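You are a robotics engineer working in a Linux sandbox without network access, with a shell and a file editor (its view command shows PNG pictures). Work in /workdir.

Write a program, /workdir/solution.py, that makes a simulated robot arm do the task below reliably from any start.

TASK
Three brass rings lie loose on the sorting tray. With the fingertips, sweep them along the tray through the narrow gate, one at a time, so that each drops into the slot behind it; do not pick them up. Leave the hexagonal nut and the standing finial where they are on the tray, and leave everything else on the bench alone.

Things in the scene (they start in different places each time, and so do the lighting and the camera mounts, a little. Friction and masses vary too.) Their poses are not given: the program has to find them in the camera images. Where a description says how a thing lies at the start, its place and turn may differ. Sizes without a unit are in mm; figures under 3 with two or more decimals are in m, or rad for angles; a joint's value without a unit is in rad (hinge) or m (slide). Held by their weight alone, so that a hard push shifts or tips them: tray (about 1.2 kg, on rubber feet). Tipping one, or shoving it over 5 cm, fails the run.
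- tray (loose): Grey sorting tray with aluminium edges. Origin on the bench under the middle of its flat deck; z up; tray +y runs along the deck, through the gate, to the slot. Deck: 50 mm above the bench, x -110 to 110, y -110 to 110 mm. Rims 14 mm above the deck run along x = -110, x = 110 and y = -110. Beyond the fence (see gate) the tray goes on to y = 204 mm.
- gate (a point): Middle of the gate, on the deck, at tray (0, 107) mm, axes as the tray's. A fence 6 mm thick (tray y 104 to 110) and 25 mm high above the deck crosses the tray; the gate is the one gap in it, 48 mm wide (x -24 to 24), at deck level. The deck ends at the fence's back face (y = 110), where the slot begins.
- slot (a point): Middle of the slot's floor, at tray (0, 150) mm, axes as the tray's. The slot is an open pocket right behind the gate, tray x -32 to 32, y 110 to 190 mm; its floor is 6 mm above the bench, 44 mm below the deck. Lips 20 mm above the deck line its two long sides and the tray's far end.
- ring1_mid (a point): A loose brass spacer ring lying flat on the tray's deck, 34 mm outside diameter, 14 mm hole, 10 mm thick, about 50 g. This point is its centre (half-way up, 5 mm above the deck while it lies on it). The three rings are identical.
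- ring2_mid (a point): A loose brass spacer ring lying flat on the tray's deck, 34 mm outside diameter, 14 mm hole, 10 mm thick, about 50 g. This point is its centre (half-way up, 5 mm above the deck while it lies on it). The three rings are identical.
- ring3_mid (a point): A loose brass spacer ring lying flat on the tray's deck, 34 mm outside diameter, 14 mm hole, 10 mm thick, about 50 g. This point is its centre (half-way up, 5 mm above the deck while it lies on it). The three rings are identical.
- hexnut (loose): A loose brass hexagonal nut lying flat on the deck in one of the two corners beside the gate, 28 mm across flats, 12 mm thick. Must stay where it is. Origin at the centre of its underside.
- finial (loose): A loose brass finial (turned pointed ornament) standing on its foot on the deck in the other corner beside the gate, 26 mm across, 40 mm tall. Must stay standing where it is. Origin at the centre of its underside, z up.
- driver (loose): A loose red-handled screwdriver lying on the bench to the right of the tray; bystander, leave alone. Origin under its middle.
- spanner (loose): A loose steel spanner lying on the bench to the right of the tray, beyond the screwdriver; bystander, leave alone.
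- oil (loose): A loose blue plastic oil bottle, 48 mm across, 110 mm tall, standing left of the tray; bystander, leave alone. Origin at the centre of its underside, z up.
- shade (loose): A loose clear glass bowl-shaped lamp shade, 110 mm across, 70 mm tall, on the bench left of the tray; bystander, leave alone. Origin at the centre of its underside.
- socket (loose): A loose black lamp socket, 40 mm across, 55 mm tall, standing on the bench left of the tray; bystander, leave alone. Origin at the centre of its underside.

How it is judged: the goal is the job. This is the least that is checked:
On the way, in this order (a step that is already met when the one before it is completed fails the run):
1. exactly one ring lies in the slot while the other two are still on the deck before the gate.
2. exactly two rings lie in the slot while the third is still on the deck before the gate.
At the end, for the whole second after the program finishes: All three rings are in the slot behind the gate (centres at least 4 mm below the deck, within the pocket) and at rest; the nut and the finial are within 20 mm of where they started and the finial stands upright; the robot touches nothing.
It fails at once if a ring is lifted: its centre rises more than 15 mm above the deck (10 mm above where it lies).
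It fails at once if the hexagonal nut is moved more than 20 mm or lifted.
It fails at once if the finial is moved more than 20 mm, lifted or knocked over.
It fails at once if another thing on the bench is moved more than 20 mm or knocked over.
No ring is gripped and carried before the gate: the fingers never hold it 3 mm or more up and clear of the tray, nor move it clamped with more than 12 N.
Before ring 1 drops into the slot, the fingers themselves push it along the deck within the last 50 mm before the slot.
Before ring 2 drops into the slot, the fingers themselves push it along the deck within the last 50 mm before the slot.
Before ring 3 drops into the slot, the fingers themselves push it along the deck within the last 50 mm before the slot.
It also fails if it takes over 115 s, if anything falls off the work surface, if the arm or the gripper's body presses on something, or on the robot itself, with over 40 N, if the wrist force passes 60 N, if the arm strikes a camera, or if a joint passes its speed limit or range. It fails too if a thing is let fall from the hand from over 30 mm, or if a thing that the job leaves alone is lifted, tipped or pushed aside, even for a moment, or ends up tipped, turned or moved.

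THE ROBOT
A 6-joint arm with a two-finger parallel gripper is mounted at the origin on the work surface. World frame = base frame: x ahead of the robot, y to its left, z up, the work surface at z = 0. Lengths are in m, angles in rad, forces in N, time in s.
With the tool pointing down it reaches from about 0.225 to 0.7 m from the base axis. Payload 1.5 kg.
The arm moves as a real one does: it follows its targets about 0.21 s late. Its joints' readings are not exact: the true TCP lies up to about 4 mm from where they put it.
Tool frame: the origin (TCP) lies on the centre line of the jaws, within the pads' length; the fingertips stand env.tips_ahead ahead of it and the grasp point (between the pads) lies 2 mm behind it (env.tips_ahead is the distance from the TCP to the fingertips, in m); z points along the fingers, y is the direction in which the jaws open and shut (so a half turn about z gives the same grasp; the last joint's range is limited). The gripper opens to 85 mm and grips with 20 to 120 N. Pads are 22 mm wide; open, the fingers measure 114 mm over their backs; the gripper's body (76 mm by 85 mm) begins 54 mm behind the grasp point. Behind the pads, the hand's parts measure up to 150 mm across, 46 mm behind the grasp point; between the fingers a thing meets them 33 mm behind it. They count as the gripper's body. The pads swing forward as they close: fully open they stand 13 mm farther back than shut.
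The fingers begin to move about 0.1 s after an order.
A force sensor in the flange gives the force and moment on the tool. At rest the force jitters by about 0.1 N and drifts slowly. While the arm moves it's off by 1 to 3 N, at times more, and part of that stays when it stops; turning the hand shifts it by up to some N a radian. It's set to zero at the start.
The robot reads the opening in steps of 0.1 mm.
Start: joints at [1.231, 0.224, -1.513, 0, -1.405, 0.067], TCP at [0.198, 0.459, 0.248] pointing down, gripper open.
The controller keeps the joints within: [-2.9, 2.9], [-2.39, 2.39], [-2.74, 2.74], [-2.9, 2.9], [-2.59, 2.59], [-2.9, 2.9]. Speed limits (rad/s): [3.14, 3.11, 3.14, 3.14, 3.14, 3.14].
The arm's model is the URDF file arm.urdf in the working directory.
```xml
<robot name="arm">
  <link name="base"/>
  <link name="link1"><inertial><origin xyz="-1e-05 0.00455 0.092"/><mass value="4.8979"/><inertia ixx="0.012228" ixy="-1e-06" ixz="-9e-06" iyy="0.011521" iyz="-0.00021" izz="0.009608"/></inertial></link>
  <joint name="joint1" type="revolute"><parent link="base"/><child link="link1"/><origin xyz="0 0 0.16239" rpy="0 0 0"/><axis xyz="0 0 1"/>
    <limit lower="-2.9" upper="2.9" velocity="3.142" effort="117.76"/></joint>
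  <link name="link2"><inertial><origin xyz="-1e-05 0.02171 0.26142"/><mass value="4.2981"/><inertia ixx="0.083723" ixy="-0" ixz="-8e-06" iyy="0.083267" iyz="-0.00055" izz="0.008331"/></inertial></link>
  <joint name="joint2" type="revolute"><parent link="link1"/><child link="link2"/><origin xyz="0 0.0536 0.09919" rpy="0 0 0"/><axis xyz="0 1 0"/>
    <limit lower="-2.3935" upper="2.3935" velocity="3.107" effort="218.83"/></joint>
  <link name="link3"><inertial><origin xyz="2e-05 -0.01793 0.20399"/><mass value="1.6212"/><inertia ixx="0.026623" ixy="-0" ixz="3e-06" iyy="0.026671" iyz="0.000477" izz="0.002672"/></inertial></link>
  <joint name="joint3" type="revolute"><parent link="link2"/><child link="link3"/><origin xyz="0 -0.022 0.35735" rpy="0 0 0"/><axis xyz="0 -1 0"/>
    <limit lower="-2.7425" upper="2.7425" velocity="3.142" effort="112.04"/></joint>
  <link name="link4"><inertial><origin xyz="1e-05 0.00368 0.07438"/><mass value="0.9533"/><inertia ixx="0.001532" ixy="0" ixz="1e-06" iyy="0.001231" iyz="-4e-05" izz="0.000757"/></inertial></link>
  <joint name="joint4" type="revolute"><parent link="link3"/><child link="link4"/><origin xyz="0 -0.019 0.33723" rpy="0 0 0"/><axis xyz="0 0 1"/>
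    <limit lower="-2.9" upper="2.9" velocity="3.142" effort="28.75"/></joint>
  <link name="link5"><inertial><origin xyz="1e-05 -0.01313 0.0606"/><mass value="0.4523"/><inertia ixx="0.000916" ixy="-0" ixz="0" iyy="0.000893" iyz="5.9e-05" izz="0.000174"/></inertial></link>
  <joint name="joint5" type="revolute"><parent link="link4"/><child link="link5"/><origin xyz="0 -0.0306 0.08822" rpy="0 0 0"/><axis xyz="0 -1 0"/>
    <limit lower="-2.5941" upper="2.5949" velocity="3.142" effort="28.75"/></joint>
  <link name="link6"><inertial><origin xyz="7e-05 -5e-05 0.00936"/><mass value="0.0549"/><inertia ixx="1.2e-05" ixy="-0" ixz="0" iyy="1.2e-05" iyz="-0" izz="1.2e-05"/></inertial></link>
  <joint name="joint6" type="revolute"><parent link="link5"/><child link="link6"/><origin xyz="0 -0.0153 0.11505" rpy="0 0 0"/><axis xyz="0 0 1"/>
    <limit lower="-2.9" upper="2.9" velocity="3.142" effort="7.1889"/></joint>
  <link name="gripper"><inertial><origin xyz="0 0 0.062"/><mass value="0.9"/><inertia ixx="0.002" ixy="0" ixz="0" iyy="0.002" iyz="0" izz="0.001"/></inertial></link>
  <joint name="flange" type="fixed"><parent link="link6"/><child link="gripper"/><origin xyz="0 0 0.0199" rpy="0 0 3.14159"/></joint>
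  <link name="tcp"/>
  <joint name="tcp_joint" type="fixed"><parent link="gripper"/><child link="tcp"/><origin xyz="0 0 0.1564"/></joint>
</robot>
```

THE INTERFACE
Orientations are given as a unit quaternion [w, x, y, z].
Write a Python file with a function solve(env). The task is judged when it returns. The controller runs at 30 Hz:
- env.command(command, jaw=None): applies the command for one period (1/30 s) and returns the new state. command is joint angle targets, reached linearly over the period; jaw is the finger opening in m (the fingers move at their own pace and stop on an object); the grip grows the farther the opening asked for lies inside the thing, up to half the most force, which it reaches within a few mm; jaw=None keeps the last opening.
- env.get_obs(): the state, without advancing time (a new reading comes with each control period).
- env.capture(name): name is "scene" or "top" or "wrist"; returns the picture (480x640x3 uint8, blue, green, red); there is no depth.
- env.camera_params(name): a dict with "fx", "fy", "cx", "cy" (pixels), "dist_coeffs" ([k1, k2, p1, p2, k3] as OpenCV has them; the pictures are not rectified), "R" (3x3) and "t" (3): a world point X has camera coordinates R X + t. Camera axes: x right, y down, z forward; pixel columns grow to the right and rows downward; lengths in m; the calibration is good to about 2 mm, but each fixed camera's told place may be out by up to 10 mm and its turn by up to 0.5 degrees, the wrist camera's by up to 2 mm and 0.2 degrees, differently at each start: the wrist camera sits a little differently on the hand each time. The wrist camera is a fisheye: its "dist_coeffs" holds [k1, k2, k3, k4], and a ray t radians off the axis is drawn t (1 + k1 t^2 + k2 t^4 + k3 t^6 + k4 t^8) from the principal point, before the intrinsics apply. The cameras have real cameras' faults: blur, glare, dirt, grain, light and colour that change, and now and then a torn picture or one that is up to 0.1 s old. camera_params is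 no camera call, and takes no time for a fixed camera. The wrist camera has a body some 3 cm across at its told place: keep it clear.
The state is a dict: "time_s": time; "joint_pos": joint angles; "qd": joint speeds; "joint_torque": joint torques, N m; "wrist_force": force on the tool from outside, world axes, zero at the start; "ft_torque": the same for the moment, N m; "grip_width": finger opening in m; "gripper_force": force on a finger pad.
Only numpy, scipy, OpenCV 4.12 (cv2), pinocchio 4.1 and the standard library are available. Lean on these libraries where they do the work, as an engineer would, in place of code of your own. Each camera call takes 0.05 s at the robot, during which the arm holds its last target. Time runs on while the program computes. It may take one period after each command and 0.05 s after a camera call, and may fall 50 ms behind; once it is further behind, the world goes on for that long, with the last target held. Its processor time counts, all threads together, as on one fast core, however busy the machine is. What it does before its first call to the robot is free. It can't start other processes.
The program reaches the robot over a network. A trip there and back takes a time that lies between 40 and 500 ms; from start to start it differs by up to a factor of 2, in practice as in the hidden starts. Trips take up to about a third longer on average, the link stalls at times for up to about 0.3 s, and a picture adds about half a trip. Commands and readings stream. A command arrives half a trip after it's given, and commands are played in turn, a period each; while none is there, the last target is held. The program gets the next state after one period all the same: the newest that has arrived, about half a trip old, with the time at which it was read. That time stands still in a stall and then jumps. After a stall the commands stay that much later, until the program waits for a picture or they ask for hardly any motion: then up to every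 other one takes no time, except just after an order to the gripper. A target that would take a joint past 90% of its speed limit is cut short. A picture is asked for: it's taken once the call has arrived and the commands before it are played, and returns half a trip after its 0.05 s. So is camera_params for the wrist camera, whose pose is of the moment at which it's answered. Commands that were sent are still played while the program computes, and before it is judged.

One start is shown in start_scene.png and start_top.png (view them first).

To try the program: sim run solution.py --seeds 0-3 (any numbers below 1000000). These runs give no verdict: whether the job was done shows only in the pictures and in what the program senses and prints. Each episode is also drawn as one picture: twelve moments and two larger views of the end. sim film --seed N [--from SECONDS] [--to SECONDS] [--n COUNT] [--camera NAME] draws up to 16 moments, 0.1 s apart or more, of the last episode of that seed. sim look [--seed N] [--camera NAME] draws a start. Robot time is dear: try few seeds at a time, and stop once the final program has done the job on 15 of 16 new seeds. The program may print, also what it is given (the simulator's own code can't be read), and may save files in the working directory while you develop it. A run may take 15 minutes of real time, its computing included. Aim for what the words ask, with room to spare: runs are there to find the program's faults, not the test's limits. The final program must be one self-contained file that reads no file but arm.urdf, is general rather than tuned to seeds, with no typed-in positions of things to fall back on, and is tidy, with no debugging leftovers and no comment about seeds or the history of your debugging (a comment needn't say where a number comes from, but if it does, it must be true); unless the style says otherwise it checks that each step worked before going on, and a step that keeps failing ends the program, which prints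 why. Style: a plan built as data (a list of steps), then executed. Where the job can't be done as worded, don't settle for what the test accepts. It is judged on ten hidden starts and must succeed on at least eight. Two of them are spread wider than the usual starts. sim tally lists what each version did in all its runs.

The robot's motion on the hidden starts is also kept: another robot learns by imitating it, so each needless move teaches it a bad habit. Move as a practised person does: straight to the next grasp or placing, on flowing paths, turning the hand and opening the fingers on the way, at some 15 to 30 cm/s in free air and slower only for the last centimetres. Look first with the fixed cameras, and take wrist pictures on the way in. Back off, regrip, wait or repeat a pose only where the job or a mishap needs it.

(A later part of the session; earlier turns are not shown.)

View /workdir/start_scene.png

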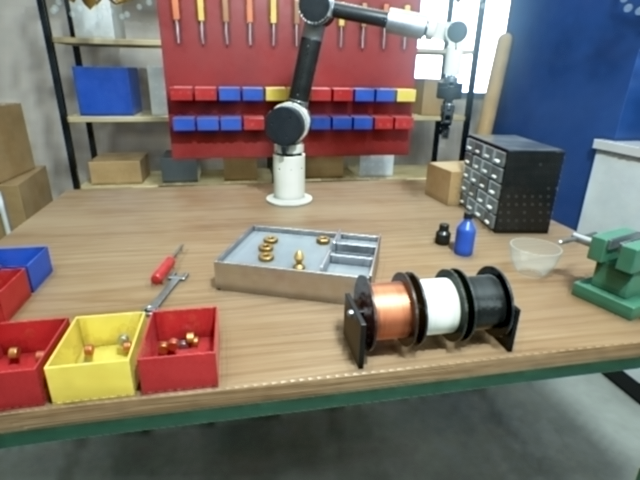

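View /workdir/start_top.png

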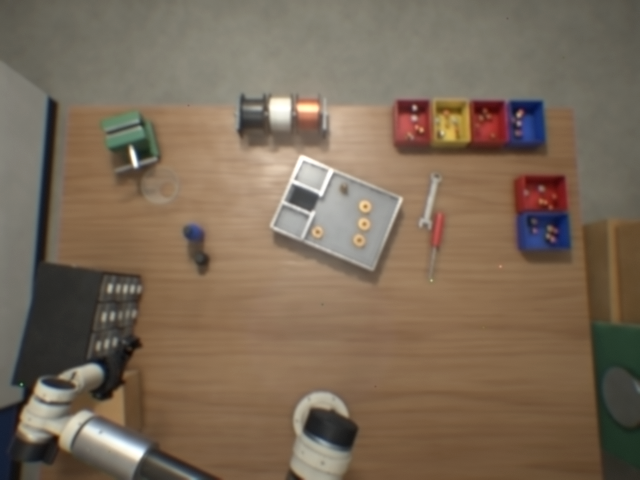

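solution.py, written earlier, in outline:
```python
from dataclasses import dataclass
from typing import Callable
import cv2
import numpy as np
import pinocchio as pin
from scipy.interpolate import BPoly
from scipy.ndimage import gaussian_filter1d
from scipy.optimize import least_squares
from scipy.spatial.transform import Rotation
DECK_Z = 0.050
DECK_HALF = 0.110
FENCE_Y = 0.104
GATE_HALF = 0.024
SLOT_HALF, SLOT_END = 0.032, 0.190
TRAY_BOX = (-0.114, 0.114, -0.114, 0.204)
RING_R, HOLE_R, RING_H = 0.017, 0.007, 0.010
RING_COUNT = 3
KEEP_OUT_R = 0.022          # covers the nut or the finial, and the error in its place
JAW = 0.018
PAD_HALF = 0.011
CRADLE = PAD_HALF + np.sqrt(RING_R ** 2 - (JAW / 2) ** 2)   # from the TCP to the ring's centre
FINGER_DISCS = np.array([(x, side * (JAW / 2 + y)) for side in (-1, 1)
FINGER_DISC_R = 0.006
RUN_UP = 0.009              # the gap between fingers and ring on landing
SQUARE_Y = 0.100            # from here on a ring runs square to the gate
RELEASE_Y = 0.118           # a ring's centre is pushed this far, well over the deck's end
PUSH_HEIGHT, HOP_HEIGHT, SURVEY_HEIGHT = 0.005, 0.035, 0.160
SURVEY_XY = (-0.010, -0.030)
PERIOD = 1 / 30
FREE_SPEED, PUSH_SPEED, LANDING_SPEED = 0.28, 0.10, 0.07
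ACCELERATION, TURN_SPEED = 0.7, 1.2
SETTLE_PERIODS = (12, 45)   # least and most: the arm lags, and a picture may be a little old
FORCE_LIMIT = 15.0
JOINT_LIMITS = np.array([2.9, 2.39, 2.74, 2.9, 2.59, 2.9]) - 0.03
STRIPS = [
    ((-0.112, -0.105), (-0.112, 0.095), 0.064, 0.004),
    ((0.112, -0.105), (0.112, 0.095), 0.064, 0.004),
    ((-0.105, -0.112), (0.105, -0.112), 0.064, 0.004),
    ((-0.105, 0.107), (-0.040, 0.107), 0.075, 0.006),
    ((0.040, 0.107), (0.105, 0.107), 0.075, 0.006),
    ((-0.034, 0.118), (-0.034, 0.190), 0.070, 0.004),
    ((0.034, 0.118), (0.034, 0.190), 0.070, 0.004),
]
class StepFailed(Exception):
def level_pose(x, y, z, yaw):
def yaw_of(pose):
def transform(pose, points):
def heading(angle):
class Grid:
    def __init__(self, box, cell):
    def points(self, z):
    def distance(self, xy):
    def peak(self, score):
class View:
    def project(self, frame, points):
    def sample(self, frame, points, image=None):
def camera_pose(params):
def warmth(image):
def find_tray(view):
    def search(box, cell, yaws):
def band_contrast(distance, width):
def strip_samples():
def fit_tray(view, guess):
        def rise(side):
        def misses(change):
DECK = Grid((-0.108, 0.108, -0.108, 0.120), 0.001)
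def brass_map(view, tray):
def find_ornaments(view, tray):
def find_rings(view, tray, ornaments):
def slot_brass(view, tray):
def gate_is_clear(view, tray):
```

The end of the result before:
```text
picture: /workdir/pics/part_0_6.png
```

```bash
cd /workdir; cat > pl.py <<'E'
import pickle,sys,numpy as np,cv2
from scipy.optimize import least_squares
r,log,T=pickle.load(open(sys.argv[1],'rb'))
a,b=int(sys.argv[2]),int(sys.argv[3]); L=log[a:b]
tc=np.arange(len(L))/30; tm=L[:,0]-L[0,0]
def err(d): return np.column_stack([L[:,7+j]-np.interp(tm-d,tc,L[:,1+j]) for j in range(6)])
ds=np.arange(.2,.9,.005); d=ds[np.argmin([np.abs(err(d)[:,5]).mean() for d in ds])]; print(d)
E=err(d); im=np.full((1200,1500,3),255,np.uint8)
for j in range(6):
    v=np.interp(tm-d,tc,np.gradient(L[:,1+j])*30)
    cv2.line(im,(0,100+200*j),(1500,100+200*j),(0,0,0))
    cv2.polylines(im,[np.c_[tm*300,100+200*j-E[:,j]*8000].astype(np.int32)],0,(0,0,255),2)
    cv2.polylines(im,[np.c_[tm*300,100+200*j-v*200].astype(np.int32)],0,(255,0,0),1)
cv2.imwrite('m.png',im)
E
python3 pl.py data/run_561_-131.pkl 210 335
python3 - <<'E'
import pickle,numpy as np,cv2
im=np.zeros((220,640,3),np.uint8)
for f,c in (('490_-15',(0,0,255)),('553_19',(0,255,255)),('561_-131',(0,255,0)),('635_-127',(255,100,0))):
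    r,log,T=pickle.load(open(f'data/run_{f}.pkl','rb'))
    i=r[1][1][260:]; 
    out=cv2.resize(i,None,fx=3,fy=3,interpolation=cv2.INTER_CUBIC)
    if f=='490_-15': big=(255*(out/255.)**.5).astype(np.uint8)
    big[cv2.Canny(cv2.GaussianBlur((255*(out.max(2)/255.)**.5).astype(np.uint8),(0,0),2),30,60)>0]=c
cv2.imwrite('m2.png',big)
E
```

View /workdir/m.png

View /workdir/m2.png

```text
0.8950000000000007
```

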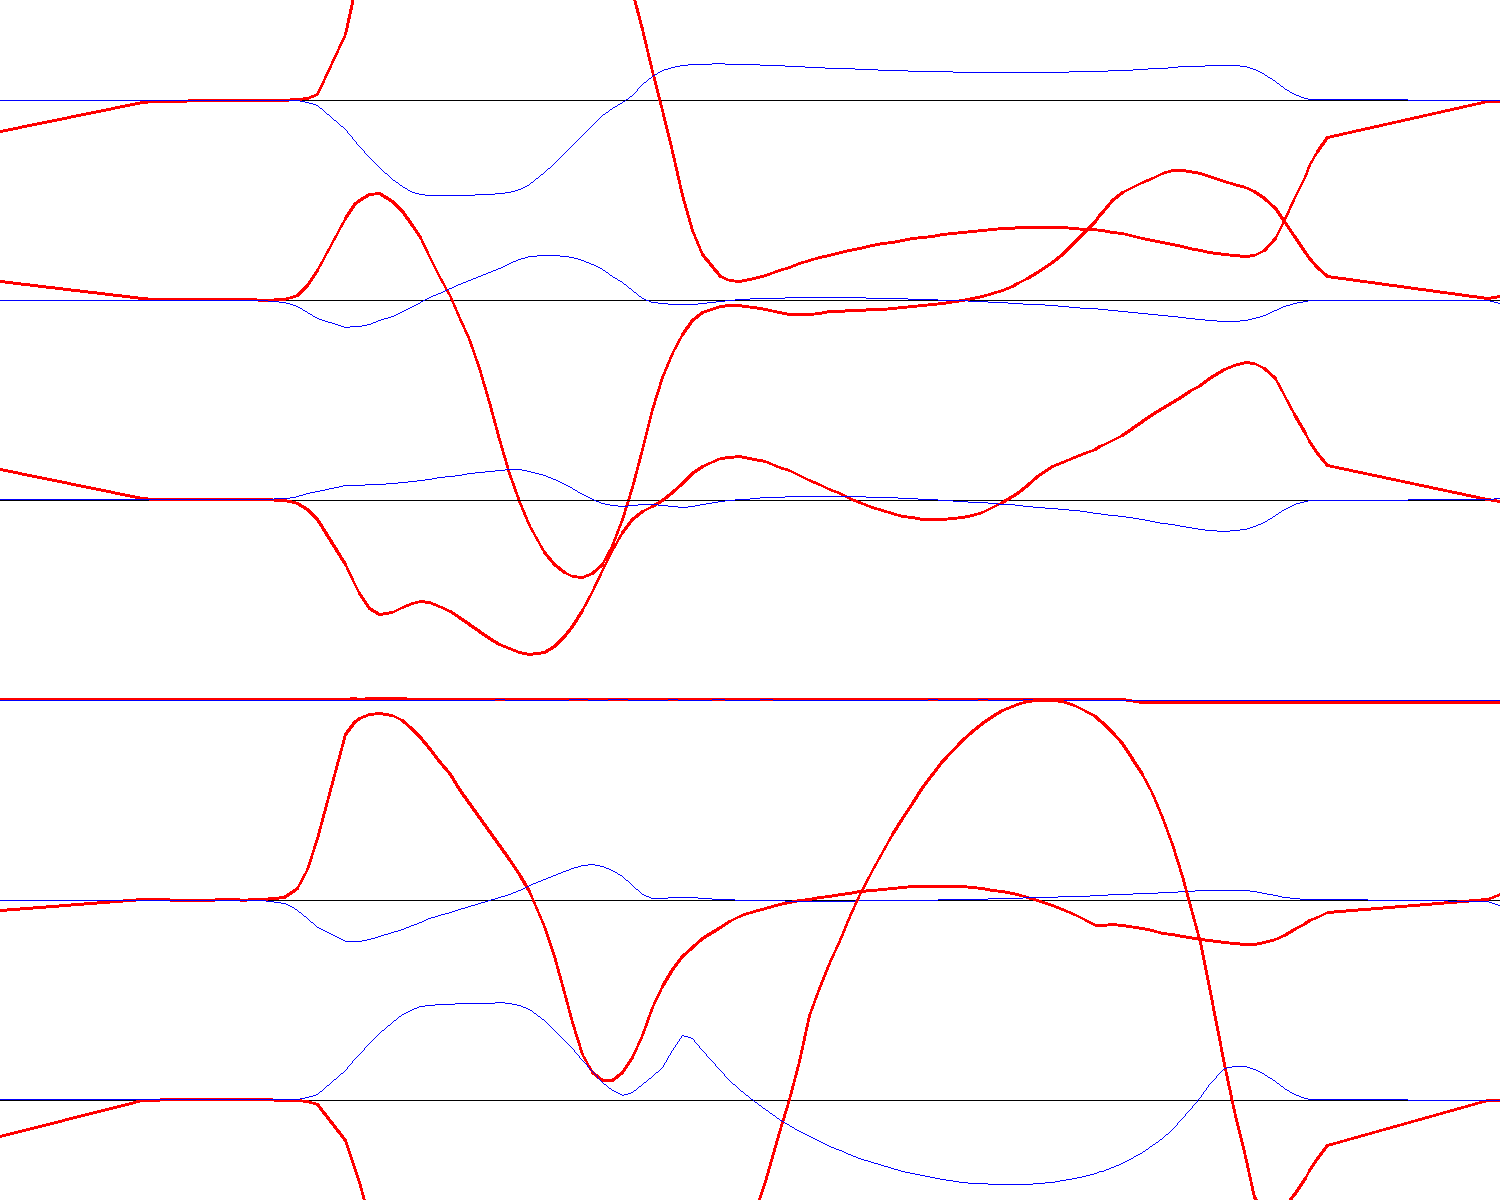

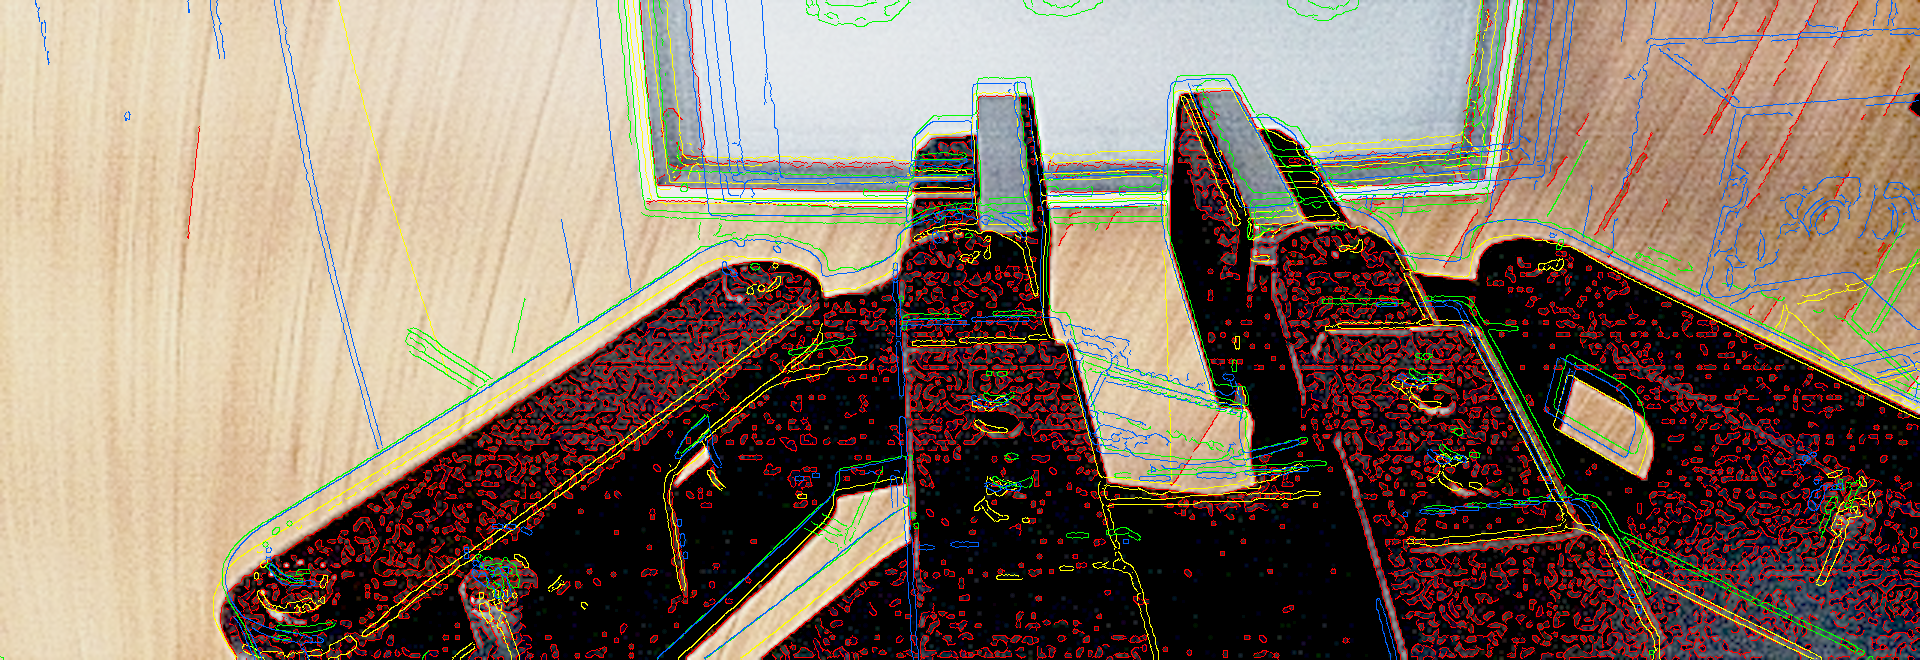

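```bash
cd /workdir; python3 pl.py data/run_561_-131.pkl 212 330; python3 - <<'E'
import pickle,numpy as np,cv2,glob
from solution import *
rows=[]
for f in sorted(glob.glob('data/probe*')):
    n,im,p,o=pickle.load(open(f,'rb'))[3]
    M=pin.buildModelFromUrdf('arm.urdf'); D=M.createData(); pin.framesForwardKinematics(M,D,o['joint_pos']); T=D.oMf[M.getFrameId('tcp')]
    v=View(im,p,camera_pose(p)); w=o['grip_width']/2
    big=cv2.resize((255*(im/255.)**.6).astype(np.uint8),None,fx=4,fy=4,interpolation=cv2.INTER_CUBIC)
    for s in (-1,1):
        for P in ([.011,s*w,.004],[-.011,s*w,.004],[.011,s*(w+.0065),.004],[-.011,s*w,-.033],[.011,s*w,-.033]):
            u=(v.project(T,np.array([P]))[0]+.5)*4-.5; cv2.circle(big,tuple(int(a) for a in u),3,(0,255,0),-1)
    rows.append(big[280*4:420*4,150*4:600*4])
cv2.imwrite('m2.png',np.vstack(rows))
E
cat > idn.py <<'E'
import pickle,sys,numpy as np,cv2,glob
r,log,T=pickle.load(open(sys.argv[1],'rb'))
gaps=[0]+[i for i in range(1,len(log)) if log[i,0]-log[i-1,0]>.4]; print(gaps)
a,b=gaps[int(sys.argv[2])],gaps[int(sys.argv[2])+1]; L=log[a:b]
tc=np.arange(len(L))/30; tm=L[:,0]-L[0,0]
def err(d): return np.column_stack([L[:,7+j]-np.interp(tm-d,tc,L[:,1+j]) for j in range(6)])
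ds=np.arange(.2,1.5,.005); dd=[ds[np.argmin([np.abs(err(d)[:,j]).mean() for d in ds])] for j in range(6)]; print(dd); d=dd[0]
E=err(d); im=np.full((1200,1500,3),255,np.uint8)
for j in range(6):
    v=np.interp(tm-d,tc,np.gradient(L[:,1+j])*30)
    cv2.line(im,(0,100+200*j),(1500,100+200*j),(0,0,0))
    cv2.polylines(im,[np.c_[tm*300,100+200*j-E[:,j]*8000].astype(np.int32)],0,(0,0,255),2)
    cv2.polylines(im,[np.c_[tm*300,100+200*j-v*200].astype(np.int32)],0,(255,0,0),1)
cv2.imwrite('m.png',im)
E
python3 idn.py data/run_561_-131.pkl 2
```

View /workdir/m.png

View /workdir/m2.png

```text
0.5600000000000003
[0, 111, 211, 332, 455, 508]
[np.float64(0.5700000000000003), np.float64(0.6100000000000003), np.float64(0.5850000000000004), np.float64(1.0000000000000007), np.float64(0.5850000000000004), np.float64(0.5700000000000003)]
```

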